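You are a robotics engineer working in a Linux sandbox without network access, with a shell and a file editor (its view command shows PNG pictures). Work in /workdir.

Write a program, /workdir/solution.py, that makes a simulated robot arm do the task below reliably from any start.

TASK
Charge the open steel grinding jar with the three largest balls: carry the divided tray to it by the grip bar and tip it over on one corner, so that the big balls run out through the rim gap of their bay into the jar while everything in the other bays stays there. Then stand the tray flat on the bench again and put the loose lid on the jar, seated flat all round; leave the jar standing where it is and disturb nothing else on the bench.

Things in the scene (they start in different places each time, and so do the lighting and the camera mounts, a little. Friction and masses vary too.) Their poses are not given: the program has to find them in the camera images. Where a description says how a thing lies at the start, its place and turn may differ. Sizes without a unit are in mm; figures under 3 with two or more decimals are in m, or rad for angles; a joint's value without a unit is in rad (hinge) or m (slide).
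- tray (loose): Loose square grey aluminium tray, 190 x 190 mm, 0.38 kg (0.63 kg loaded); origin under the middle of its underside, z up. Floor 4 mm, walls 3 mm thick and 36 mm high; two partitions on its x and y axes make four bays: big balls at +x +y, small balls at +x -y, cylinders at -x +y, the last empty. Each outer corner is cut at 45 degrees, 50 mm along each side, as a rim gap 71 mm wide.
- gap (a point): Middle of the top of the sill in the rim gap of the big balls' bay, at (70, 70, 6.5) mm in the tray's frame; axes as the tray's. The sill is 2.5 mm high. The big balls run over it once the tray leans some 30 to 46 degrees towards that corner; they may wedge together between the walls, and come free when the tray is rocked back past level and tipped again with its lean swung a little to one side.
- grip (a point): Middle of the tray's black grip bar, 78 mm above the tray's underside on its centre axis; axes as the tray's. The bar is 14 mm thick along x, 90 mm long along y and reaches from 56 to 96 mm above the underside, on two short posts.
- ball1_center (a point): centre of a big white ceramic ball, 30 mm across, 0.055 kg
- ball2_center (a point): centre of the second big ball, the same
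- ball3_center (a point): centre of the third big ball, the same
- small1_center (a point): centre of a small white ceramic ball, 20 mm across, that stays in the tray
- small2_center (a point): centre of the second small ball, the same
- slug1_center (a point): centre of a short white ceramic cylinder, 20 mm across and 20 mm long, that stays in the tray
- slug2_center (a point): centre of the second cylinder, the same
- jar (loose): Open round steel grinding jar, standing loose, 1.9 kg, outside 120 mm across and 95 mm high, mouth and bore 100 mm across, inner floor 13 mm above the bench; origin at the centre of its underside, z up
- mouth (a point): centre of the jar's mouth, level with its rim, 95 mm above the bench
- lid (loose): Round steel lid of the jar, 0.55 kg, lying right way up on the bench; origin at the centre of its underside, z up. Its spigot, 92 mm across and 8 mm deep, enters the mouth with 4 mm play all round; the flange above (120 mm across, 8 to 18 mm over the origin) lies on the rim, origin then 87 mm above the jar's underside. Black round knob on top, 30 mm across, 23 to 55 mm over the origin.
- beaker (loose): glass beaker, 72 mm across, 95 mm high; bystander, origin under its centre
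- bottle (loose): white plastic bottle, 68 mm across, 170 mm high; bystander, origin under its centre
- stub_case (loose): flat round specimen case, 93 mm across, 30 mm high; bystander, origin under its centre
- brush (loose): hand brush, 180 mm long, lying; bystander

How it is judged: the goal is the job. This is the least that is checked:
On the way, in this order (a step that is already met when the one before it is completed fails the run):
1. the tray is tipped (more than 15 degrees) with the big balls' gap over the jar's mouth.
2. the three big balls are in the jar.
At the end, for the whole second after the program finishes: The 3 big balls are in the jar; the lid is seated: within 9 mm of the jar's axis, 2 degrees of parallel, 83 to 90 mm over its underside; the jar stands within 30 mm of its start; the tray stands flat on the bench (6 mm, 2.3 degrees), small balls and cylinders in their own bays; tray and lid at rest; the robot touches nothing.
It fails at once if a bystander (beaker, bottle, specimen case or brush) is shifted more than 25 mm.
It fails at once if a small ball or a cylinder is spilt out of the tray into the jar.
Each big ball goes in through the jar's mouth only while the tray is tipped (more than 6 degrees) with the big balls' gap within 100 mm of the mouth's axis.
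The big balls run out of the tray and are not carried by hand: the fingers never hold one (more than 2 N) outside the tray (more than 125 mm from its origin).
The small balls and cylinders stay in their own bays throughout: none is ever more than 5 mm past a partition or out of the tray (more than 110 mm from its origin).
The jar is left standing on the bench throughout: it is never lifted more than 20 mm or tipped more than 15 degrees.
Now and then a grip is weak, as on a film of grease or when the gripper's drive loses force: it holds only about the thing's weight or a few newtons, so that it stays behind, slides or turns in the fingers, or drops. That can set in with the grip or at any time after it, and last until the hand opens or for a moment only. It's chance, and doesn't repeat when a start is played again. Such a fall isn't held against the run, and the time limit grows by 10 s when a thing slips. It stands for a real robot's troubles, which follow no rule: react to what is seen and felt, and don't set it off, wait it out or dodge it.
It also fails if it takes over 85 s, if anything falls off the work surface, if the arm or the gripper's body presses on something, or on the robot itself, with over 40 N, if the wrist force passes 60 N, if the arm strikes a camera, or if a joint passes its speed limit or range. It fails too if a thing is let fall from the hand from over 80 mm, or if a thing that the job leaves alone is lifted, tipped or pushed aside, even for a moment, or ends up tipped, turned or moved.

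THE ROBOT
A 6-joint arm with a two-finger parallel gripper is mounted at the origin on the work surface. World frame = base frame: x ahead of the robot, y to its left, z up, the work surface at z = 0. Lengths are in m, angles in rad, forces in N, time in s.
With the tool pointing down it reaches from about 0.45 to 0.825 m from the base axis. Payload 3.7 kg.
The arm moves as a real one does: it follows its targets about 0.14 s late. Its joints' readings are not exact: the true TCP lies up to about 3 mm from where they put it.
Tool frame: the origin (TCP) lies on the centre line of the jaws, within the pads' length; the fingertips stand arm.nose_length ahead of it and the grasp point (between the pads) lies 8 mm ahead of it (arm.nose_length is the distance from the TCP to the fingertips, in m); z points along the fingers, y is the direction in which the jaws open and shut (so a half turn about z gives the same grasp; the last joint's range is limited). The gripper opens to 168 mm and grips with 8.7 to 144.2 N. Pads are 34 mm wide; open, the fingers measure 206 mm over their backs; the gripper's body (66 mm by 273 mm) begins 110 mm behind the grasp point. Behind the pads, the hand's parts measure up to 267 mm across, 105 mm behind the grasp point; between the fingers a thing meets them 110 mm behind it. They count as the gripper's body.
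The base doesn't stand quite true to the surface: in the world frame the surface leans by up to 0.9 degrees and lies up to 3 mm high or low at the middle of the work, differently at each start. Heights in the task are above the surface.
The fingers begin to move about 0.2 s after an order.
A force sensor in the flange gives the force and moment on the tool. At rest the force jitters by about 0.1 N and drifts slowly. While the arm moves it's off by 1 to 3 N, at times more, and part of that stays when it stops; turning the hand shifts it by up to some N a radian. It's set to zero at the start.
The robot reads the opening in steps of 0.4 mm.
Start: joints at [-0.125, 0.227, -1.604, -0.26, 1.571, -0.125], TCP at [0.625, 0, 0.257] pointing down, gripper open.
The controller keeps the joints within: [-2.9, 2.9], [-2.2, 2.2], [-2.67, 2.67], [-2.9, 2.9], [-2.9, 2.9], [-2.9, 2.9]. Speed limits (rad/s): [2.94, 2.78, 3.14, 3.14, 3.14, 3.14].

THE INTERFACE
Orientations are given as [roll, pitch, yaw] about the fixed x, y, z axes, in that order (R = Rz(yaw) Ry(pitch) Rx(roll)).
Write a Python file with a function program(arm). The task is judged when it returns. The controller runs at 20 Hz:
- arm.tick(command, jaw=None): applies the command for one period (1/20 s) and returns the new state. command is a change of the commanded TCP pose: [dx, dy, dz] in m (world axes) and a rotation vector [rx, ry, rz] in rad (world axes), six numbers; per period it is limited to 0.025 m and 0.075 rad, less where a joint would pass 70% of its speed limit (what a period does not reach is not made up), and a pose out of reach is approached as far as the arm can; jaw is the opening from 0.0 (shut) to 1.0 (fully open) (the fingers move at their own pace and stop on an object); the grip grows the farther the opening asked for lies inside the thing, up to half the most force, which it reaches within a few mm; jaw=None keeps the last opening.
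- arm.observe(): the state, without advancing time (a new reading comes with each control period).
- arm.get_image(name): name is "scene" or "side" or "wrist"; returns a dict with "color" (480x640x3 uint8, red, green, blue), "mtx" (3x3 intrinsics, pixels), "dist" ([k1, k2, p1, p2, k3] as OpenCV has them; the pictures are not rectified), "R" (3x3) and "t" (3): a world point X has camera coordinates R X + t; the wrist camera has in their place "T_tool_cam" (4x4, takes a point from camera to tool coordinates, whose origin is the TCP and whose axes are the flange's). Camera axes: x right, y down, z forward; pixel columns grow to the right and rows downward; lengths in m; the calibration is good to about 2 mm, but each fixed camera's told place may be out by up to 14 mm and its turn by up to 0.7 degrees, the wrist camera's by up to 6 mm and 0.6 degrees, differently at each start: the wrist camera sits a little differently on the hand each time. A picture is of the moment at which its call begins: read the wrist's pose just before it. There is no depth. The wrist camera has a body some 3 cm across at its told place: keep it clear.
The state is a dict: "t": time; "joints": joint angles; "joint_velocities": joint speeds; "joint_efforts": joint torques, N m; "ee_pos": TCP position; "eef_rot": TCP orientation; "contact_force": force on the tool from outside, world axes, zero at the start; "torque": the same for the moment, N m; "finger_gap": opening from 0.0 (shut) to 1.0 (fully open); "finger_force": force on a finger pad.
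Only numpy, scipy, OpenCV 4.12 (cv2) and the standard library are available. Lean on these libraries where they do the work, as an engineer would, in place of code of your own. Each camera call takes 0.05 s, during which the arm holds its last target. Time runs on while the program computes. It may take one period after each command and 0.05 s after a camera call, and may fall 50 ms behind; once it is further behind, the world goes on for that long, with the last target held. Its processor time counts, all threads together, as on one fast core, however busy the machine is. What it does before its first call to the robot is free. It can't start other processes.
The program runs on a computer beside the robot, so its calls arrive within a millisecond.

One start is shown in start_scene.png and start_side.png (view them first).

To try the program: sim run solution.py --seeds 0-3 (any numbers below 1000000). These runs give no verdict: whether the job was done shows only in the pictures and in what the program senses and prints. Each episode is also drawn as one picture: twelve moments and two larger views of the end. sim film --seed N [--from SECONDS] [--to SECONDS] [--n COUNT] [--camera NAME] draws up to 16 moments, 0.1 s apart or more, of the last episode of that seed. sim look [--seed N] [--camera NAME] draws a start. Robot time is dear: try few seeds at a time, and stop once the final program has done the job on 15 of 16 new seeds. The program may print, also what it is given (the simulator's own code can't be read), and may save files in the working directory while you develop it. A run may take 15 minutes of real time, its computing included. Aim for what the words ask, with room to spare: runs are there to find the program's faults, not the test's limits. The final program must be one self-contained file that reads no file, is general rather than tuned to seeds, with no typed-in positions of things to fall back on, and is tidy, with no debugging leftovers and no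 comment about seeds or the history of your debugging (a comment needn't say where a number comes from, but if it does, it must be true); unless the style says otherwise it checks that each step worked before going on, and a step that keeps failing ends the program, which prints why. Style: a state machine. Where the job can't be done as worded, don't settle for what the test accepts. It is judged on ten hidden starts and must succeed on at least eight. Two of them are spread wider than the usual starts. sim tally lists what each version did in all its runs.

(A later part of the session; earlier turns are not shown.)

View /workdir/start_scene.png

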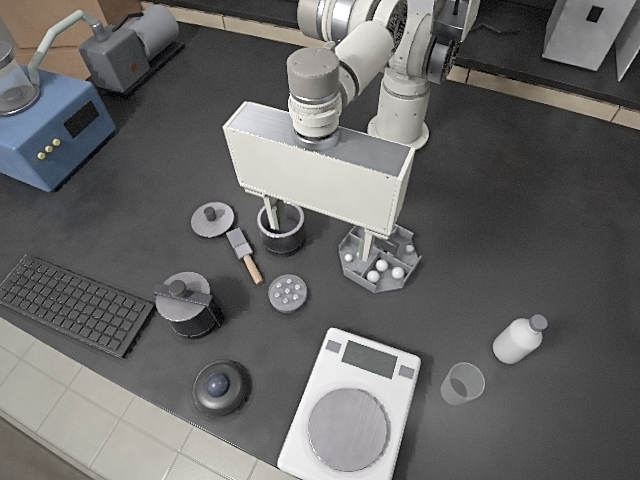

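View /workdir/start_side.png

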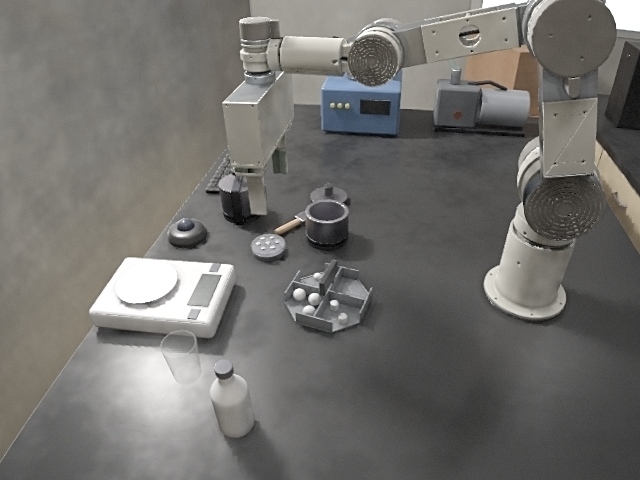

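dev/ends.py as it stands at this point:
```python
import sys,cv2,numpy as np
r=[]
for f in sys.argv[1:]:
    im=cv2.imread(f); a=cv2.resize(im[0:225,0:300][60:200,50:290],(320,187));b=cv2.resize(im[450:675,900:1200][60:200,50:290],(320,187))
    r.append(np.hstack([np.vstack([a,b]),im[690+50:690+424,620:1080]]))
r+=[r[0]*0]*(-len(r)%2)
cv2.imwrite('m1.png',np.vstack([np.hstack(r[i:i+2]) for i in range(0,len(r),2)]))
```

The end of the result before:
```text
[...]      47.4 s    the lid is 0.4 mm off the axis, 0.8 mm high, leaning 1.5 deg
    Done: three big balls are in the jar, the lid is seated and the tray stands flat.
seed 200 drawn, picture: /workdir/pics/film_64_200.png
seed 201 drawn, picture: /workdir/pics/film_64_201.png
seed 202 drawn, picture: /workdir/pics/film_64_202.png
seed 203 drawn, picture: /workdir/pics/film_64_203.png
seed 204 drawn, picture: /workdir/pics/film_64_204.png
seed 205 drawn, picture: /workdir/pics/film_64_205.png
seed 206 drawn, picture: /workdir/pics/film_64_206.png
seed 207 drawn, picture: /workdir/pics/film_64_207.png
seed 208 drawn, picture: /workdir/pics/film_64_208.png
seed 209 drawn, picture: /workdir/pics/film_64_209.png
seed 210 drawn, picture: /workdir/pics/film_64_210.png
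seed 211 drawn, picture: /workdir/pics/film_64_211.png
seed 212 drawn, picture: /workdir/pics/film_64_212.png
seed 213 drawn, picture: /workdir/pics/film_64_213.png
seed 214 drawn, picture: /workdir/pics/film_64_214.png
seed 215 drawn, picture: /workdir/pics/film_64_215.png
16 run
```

```bash
cd /workdir; i=0; for t in 33.9 35.2 34.5 32.8 35.9 33.9 35.2 56.1 29.9 31.9 35.6 32 31.1 40.1 32.6 33.3; do s=$((200+i)); sim film --seed $s --from $(python3 -c "print($t-.4)") --to $(python3 -c "print($t+1.6)") --n 4 --camera wrist | awk '{print $2}'; i=$((i+1)); done > films.txt
python3 - <<'E'
import cv2,numpy as np
I=[cv2.imread(f.strip()) for f in open('films.txt')];print(I[0].shape)
I=[cv2.resize(i,(1200,int(i.shape[0]*1200/i.shape[1])))[:175] for i in I]
I=[np.hstack([i[:,k*300+40:k*300+270] for k in range(4)]) for i in I]
cv2.imwrite('m0.png',np.vstack([np.hstack(I[k:k+2]) for k in range(0,16,2)]))
E
python3 dev/ends.py pics/film_64_20{0..7}.png; cp m1.png m2.png; python3 dev/ends.py pics/film_64_20{8,9}.png pics/film_64_21{0..5}.png
```

View /workdir/m0.png

View /workdir/m2.png

View /workdir/m1.png

```text
(900, 1200, 3)
```

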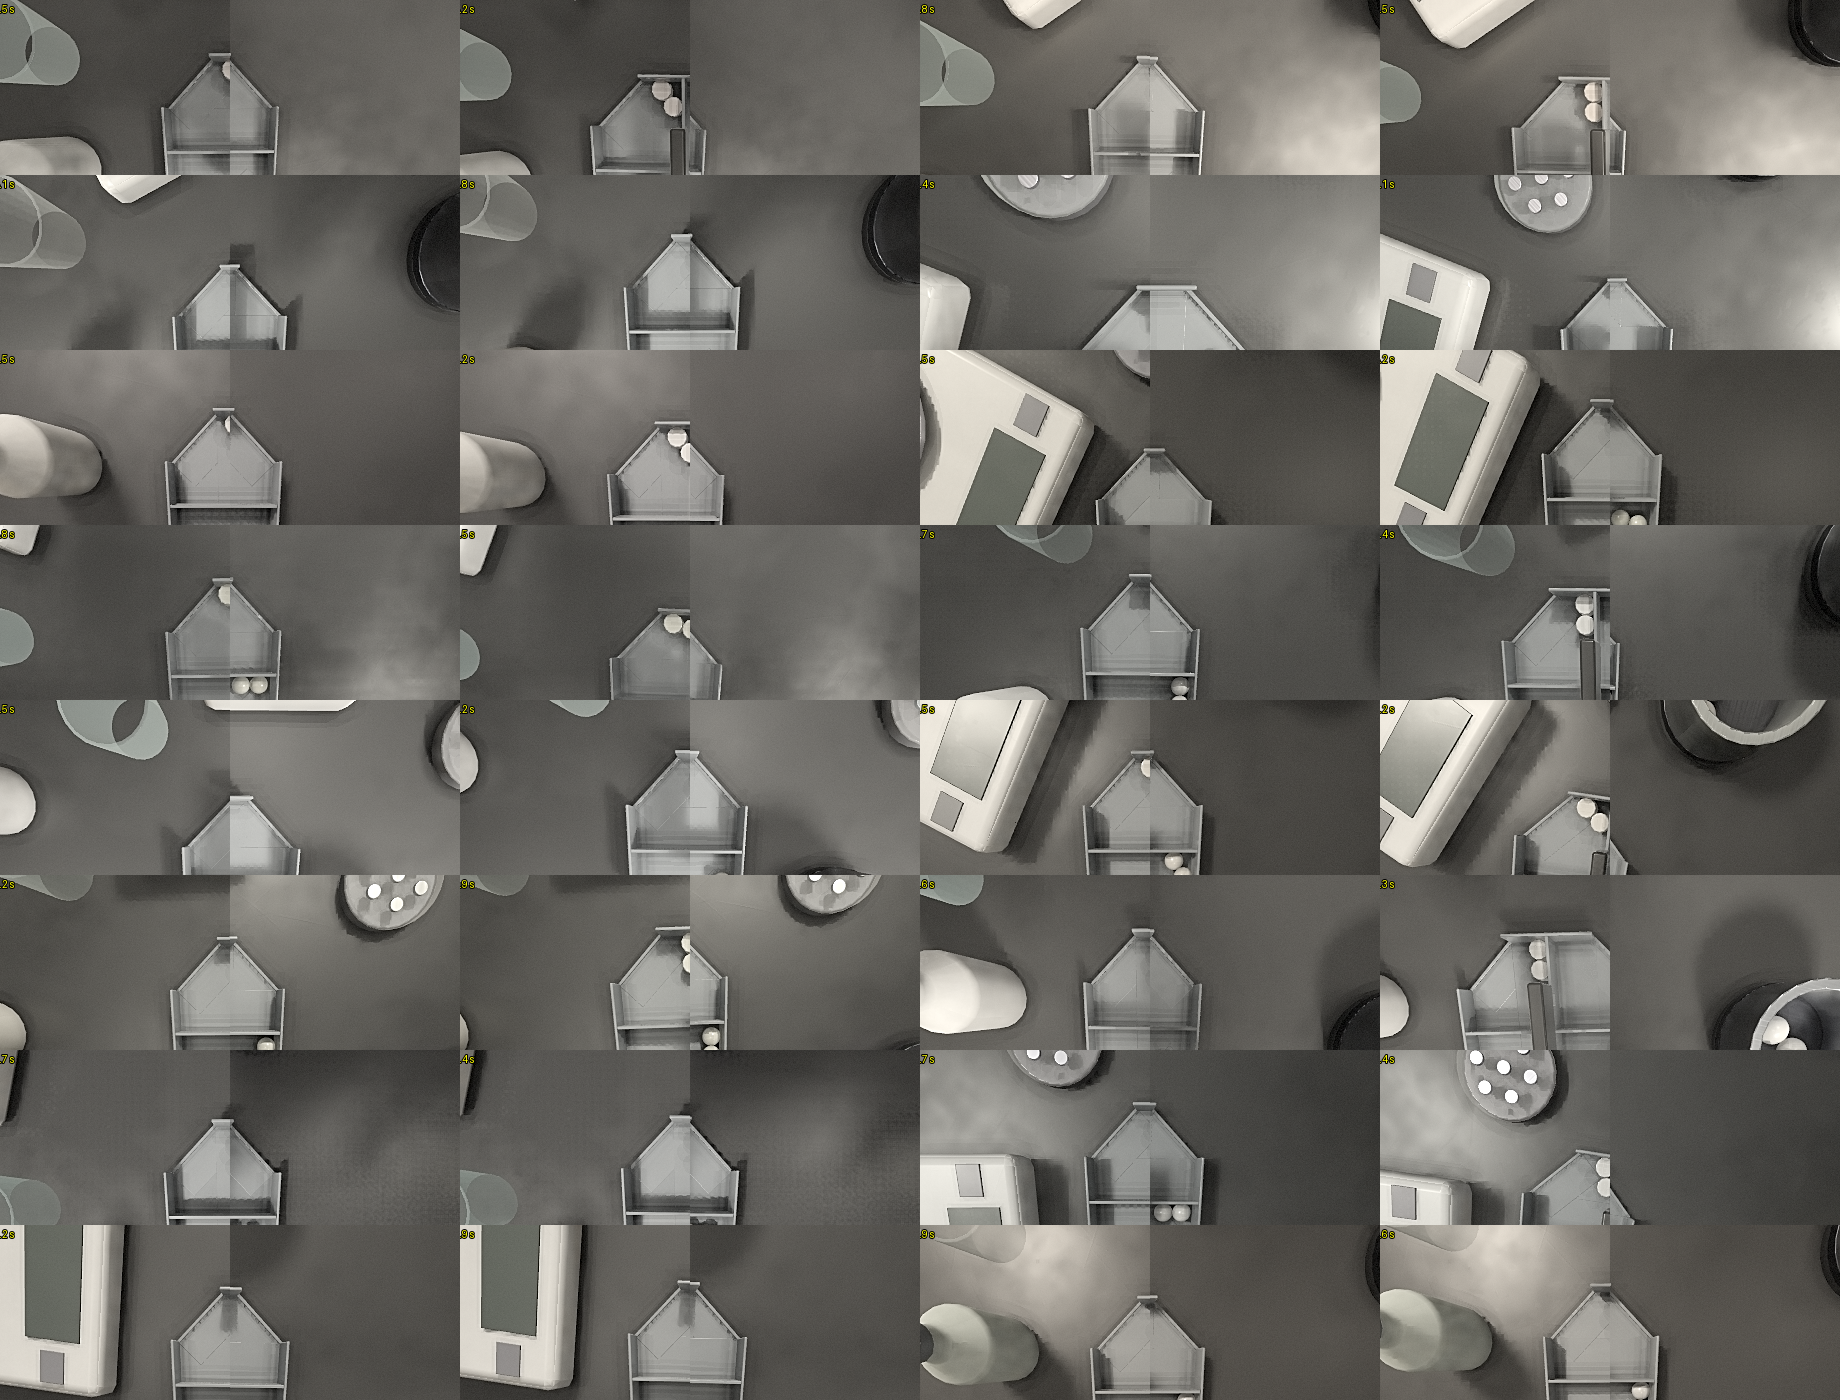

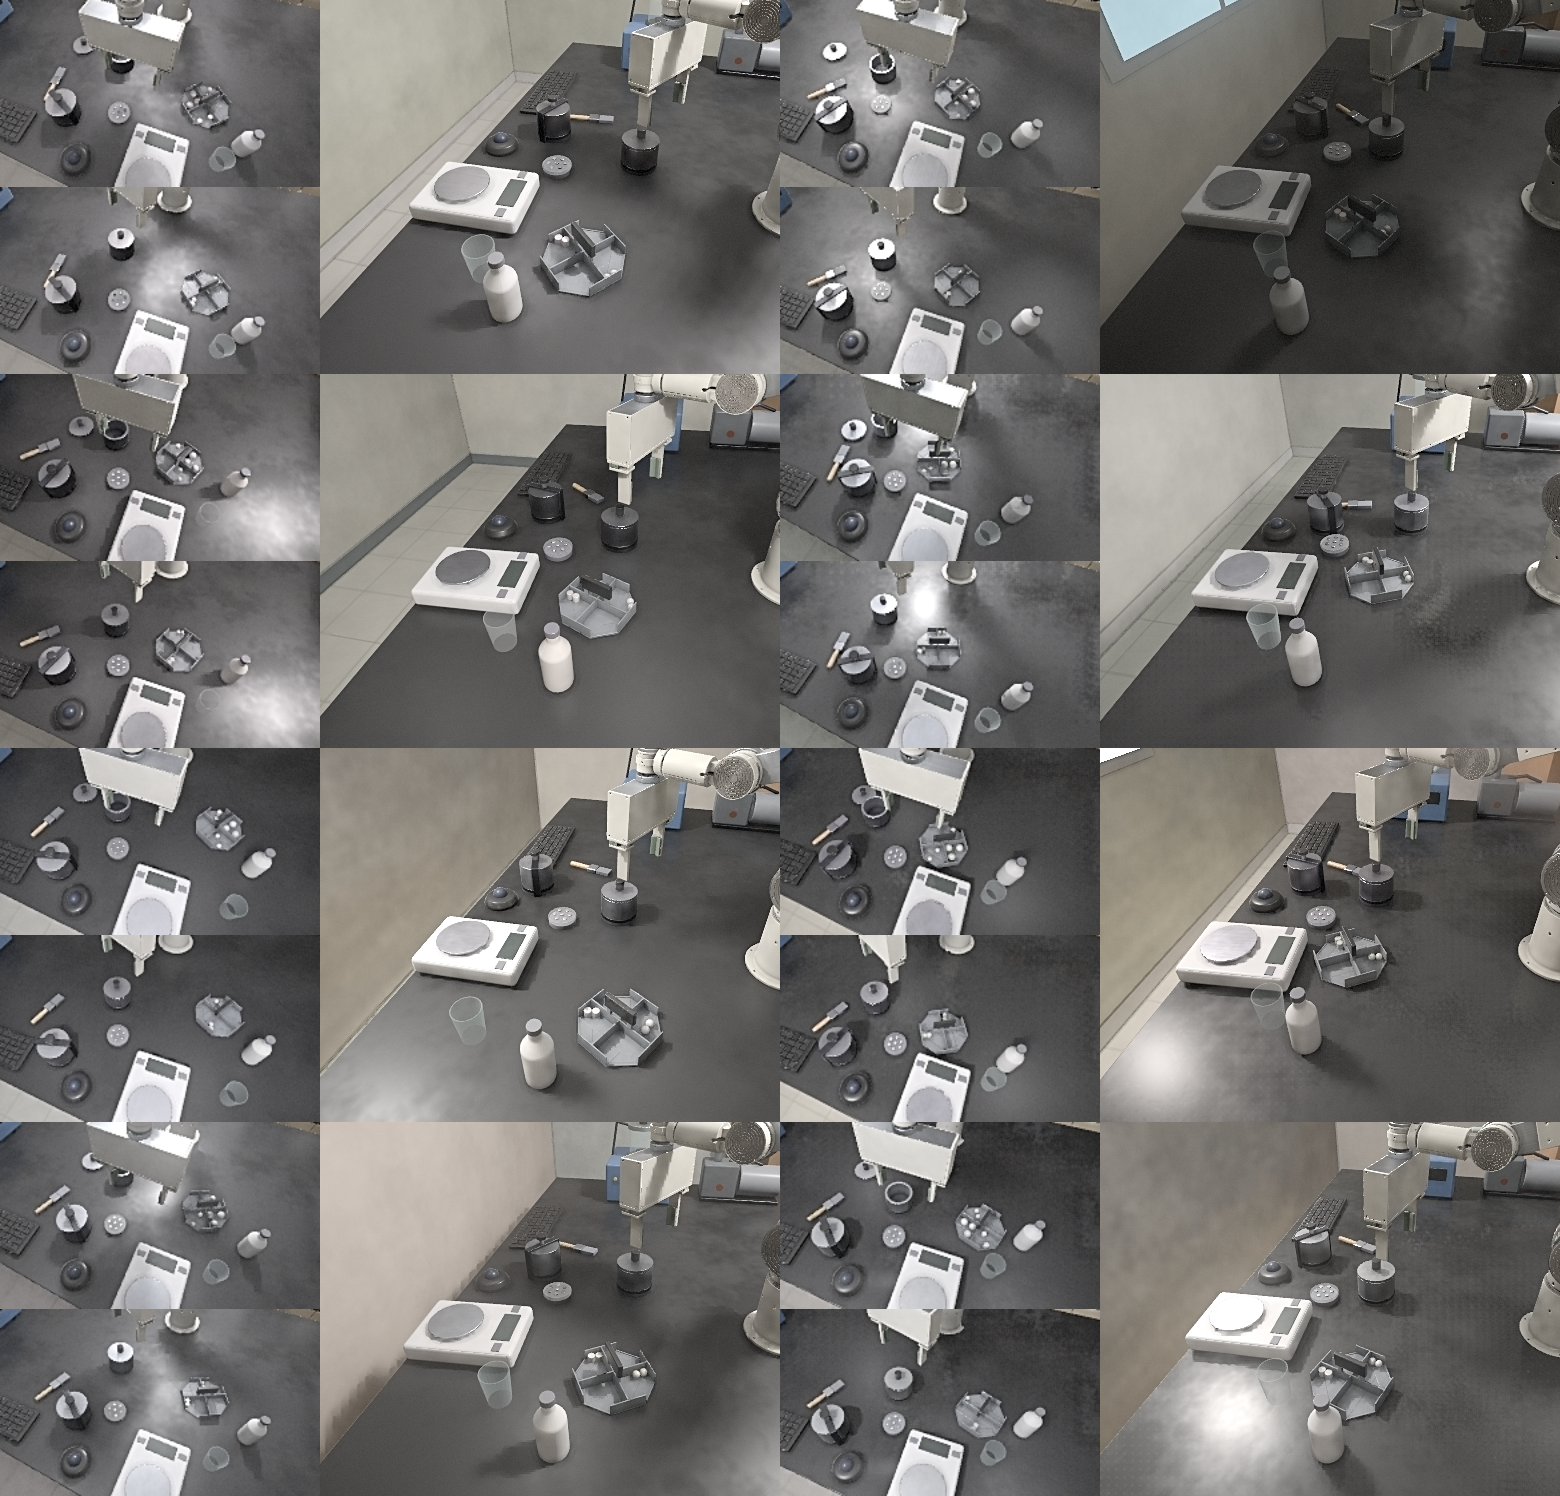

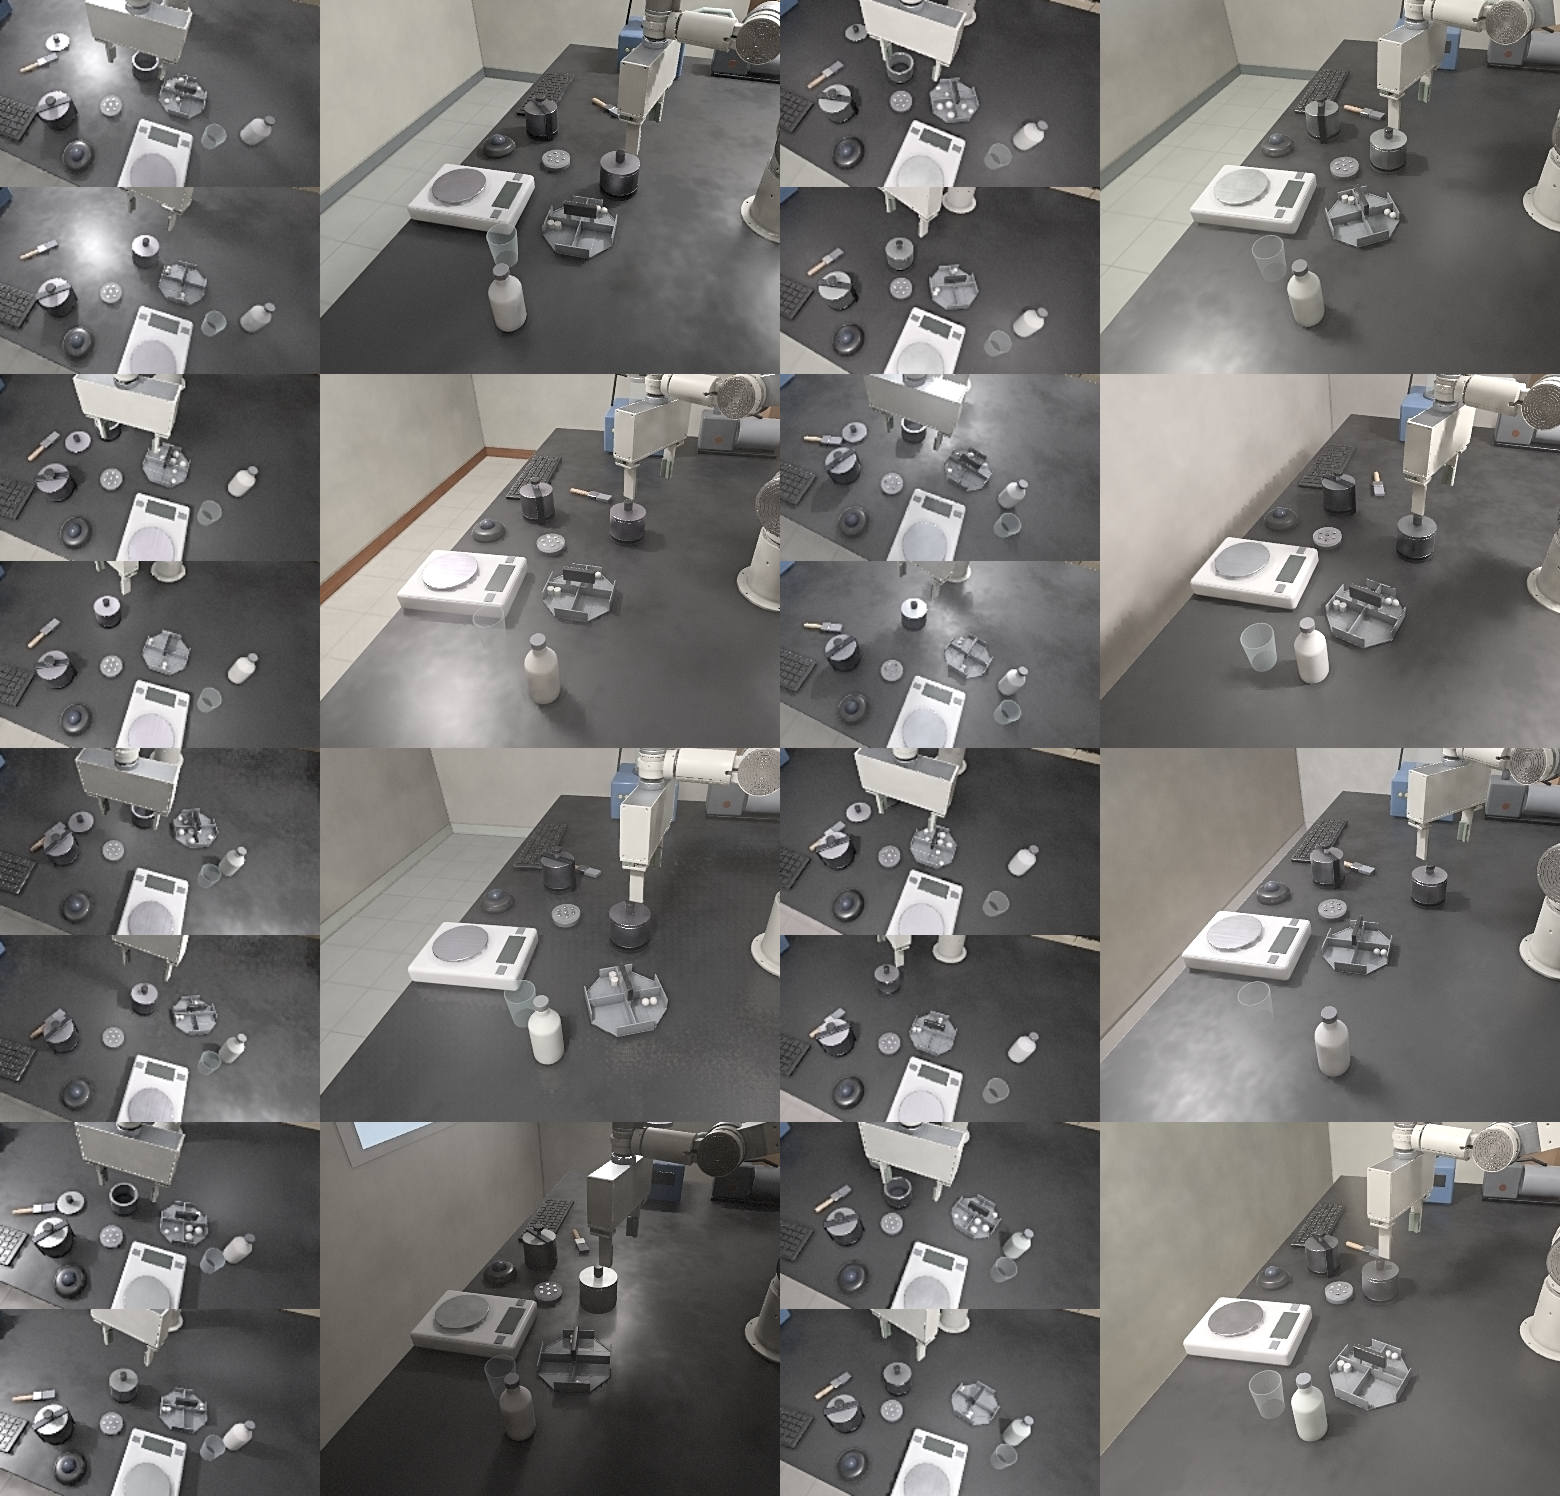

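```bash
cd /workdir; python3 - <<'E'
import cv2,numpy as np
I=[cv2.imread(f.strip()) for f in open('films.txt')]
I=[np.hstack([i[40:340,130:440],cv2.resize(i[450:800,700:1061],(310,300))]) for i in I]
I+=[I[0]*0]*2
cv2.imwrite('m0.png',np.vstack([np.hstack(I[k:k+3]) for k in range(0,18,3)]))
E
sim tally | tail -8; grep -n "open(\|pickle\|seed" solution.py
```

View /workdir/m0.png

```text
version 7, dev/f_a.py: 1 runs, on seeds 10; peak wrist force 9 N, highest fall 82 mm, largest shift of a thing to be left alone 0 mm
version 8, dev/f_b.py: 1 runs, on seeds 12; peak wrist force 36 N, highest fall 102 mm, largest shift of a thing to be left alone 30 mm
version 9, dev/f_a.py: 1 runs, on seeds 10; peak wrist force 10 N, highest fall 89 mm, largest shift of a thing to be left alone 0 mm
version 10, dev/f_b.py: 1 runs, on seeds 12; peak wrist force 17 N, highest fall 62 mm, largest shift of a thing to be left alone 0 mm
version 11, dev/f_a.py: 1 runs, on seeds 5; peak wrist force 20 N, highest fall 87 mm, largest shift of a thing to be left alone 0 mm
version 12, solution.py: 8 runs, on seeds 100-107; peak wrist force 18 N, highest fall 118 mm, largest shift of a thing to be left alone 0 mm
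version 13, dev/logged.py: 1 runs, on seeds 100; peak wrist force 10 N, highest fall 87 mm, largest shift of a thing to be left alone 0 mm
version 14, solution.py as it stands: 16 runs, on seeds 200-215; peak wrist force 18 N, highest fall 116 mm, largest shift of a thing to be left alone 0 mm
```

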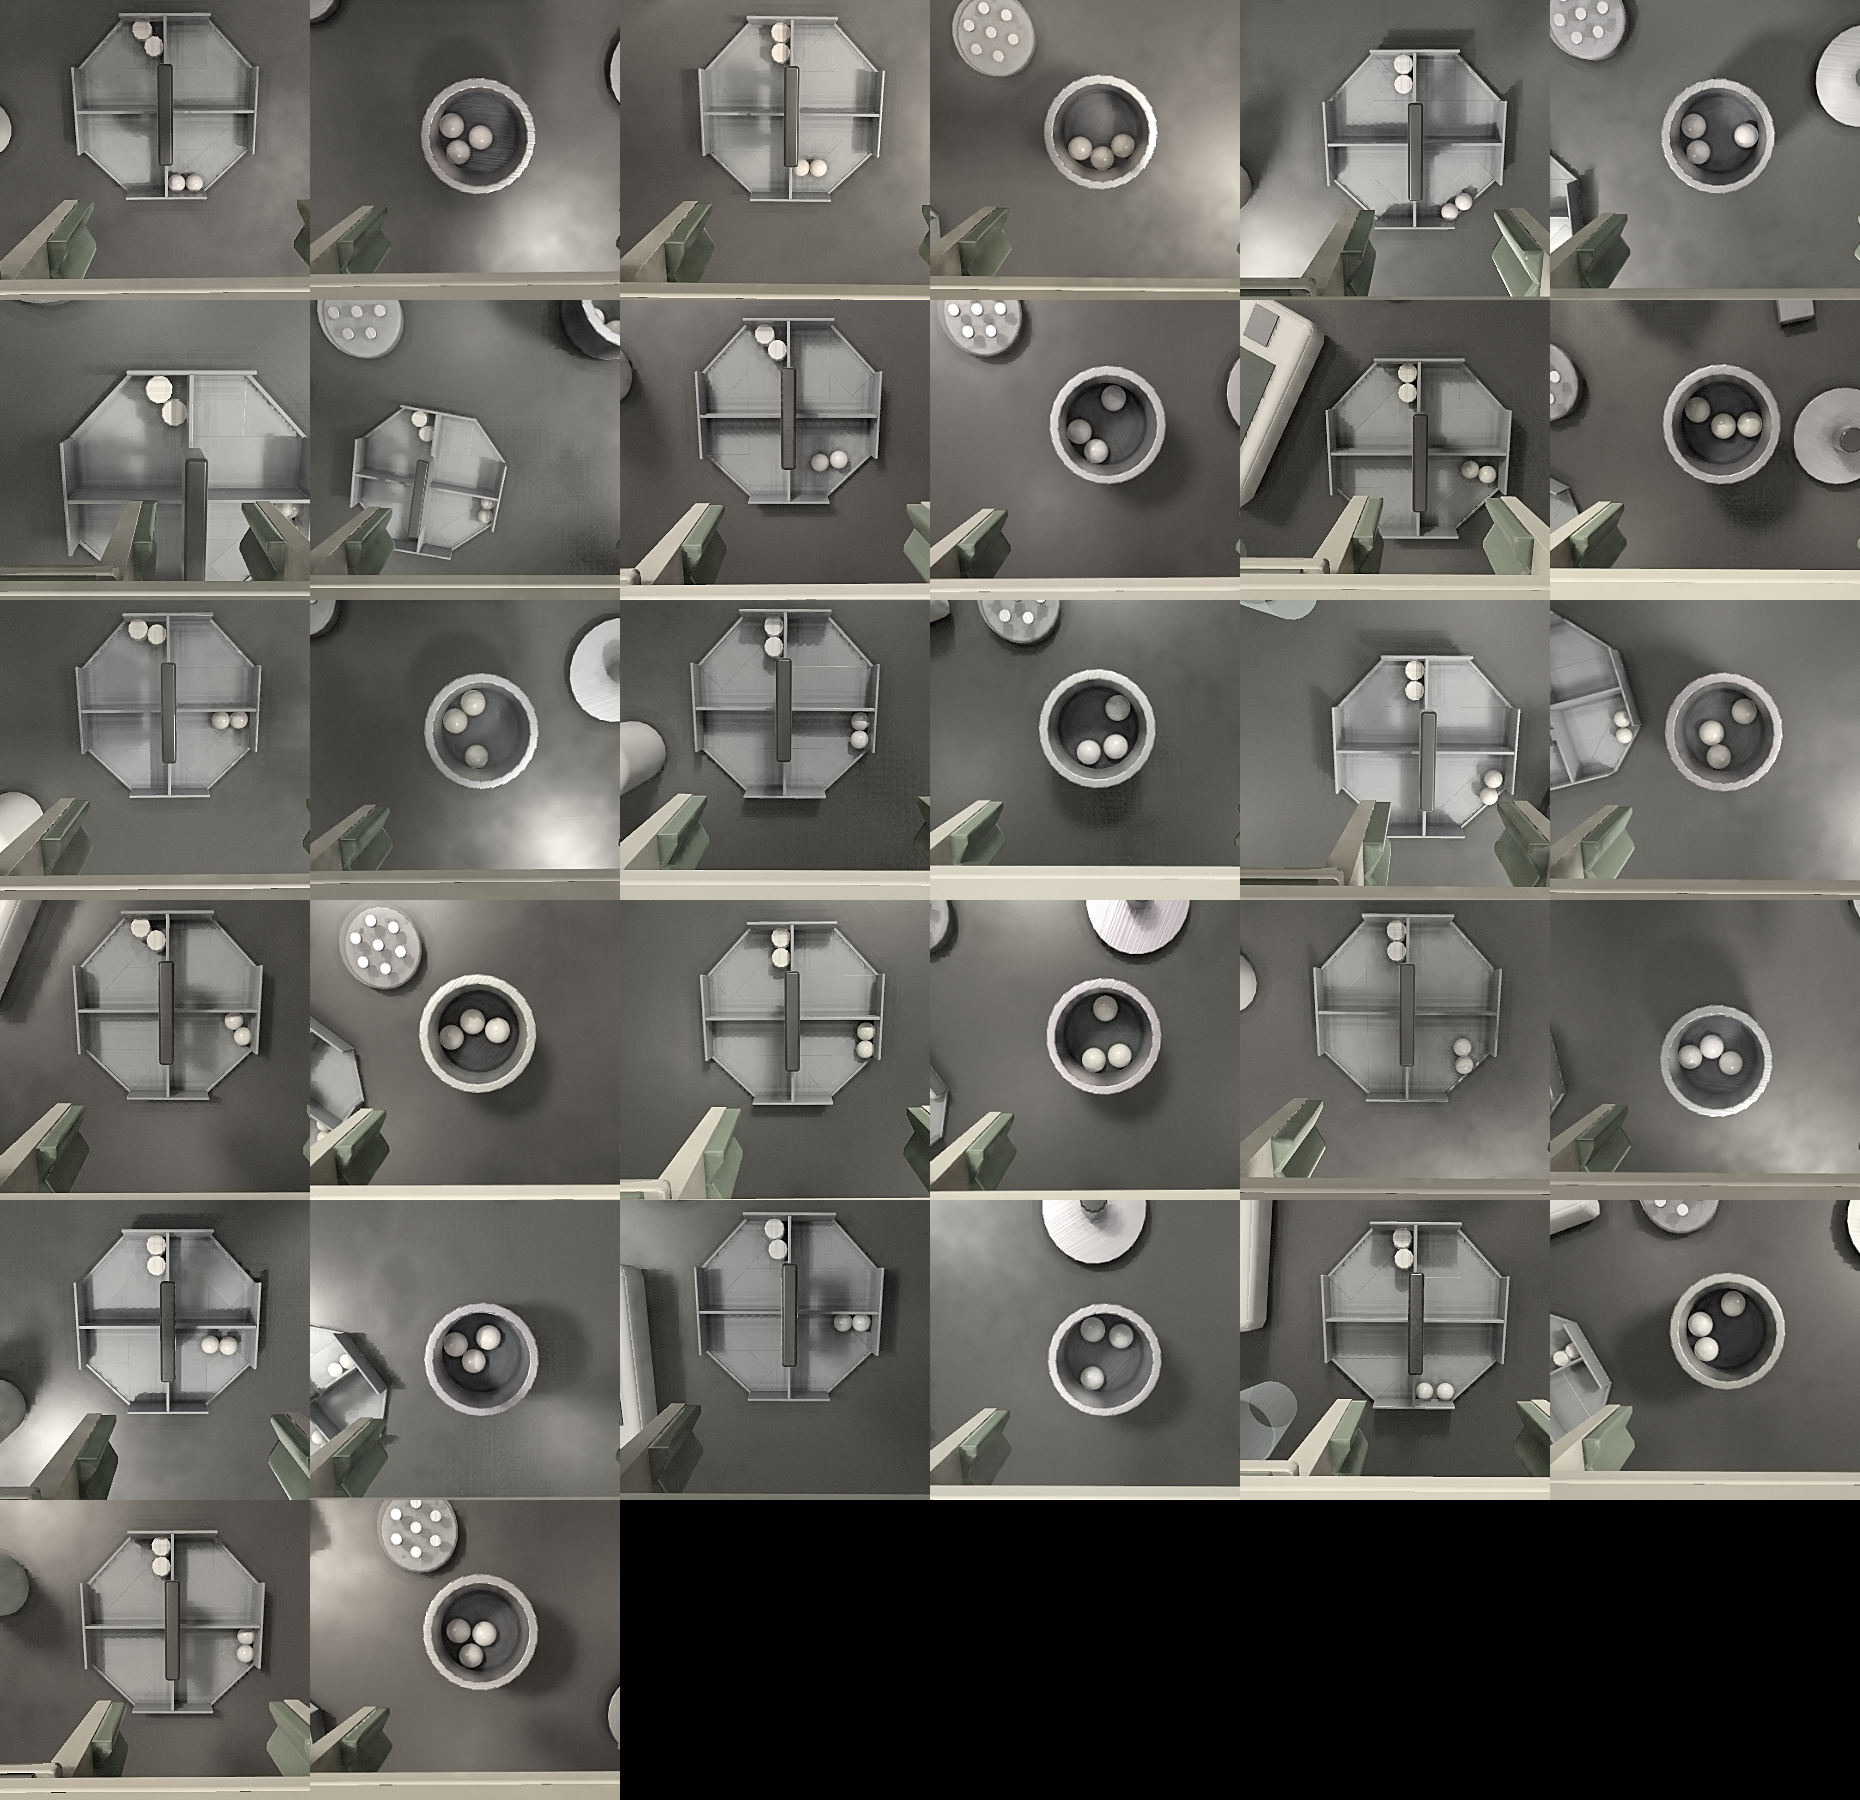

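```bash
cd /workdir; sim tally; rm -rf data m0.png m1.png m2.png films.txt; ls
```

```text
versions 1-2: 11 runs
version 3, dev/probe2.py: 8 runs, on seeds 1-8; peak wrist force 2 N, highest fall 0 mm, largest shift of a thing to be left alone 0 mm
version 4, dev/logged.py: 1 runs, on seeds 0; peak wrist force 8 N, highest fall 79 mm, largest shift of a thing to be left alone 0 mm
version 5, dev/logged.py: 6 runs, on seeds 1-6; peak wrist force 8 N, highest fall 114 mm, largest shift of a thing to be left alone 0 mm
version 6, dev/logged.py: 8 runs, on seeds 7-14; peak wrist force 15 N, highest fall 123 mm, largest shift of a thing to be left alone 0 mm
version 7, dev/f_a.py: 1 runs, on seeds 10; peak wrist force 9 N, highest fall 82 mm, largest shift of a thing to be left alone 0 mm
version 8, dev/f_b.py: 1 runs, on seeds 12; peak wrist force 36 N, highest fall 102 mm, largest shift of a thing to be left alone 30 mm
version 9, dev/f_a.py: 1 runs, on seeds 10; peak wrist force 10 N, highest fall 89 mm, largest shift of a thing to be left alone 0 mm
version 10, dev/f_b.py: 1 runs, on seeds 12; peak wrist force 17 N, highest fall 62 mm, largest shift of a thing to be left alone 0 mm
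version 11, dev/f_a.py: 1 runs, on seeds 5; peak wrist force 20 N, highest fall 87 mm, largest shift of a thing to be left alone 0 mm
version 12, solution.py: 8 runs, on seeds 100-107; peak wrist force 18 N, highest fall 118 mm, largest shift of a thing to be left alone 0 mm
version 13, dev/logged.py: 1 runs, on seeds 100; peak wrist force 10 N, highest fall 87 mm, largest shift of a thing to be left alone 0 mm
version 14, solution.py as it stands: 16 runs, on seeds 200-215; peak wrist force 18 N, highest fall 116 mm, largest shift of a thing to be left alone 0 mm
dev
pics
solution.py
start_scene.png
start_side.png
```

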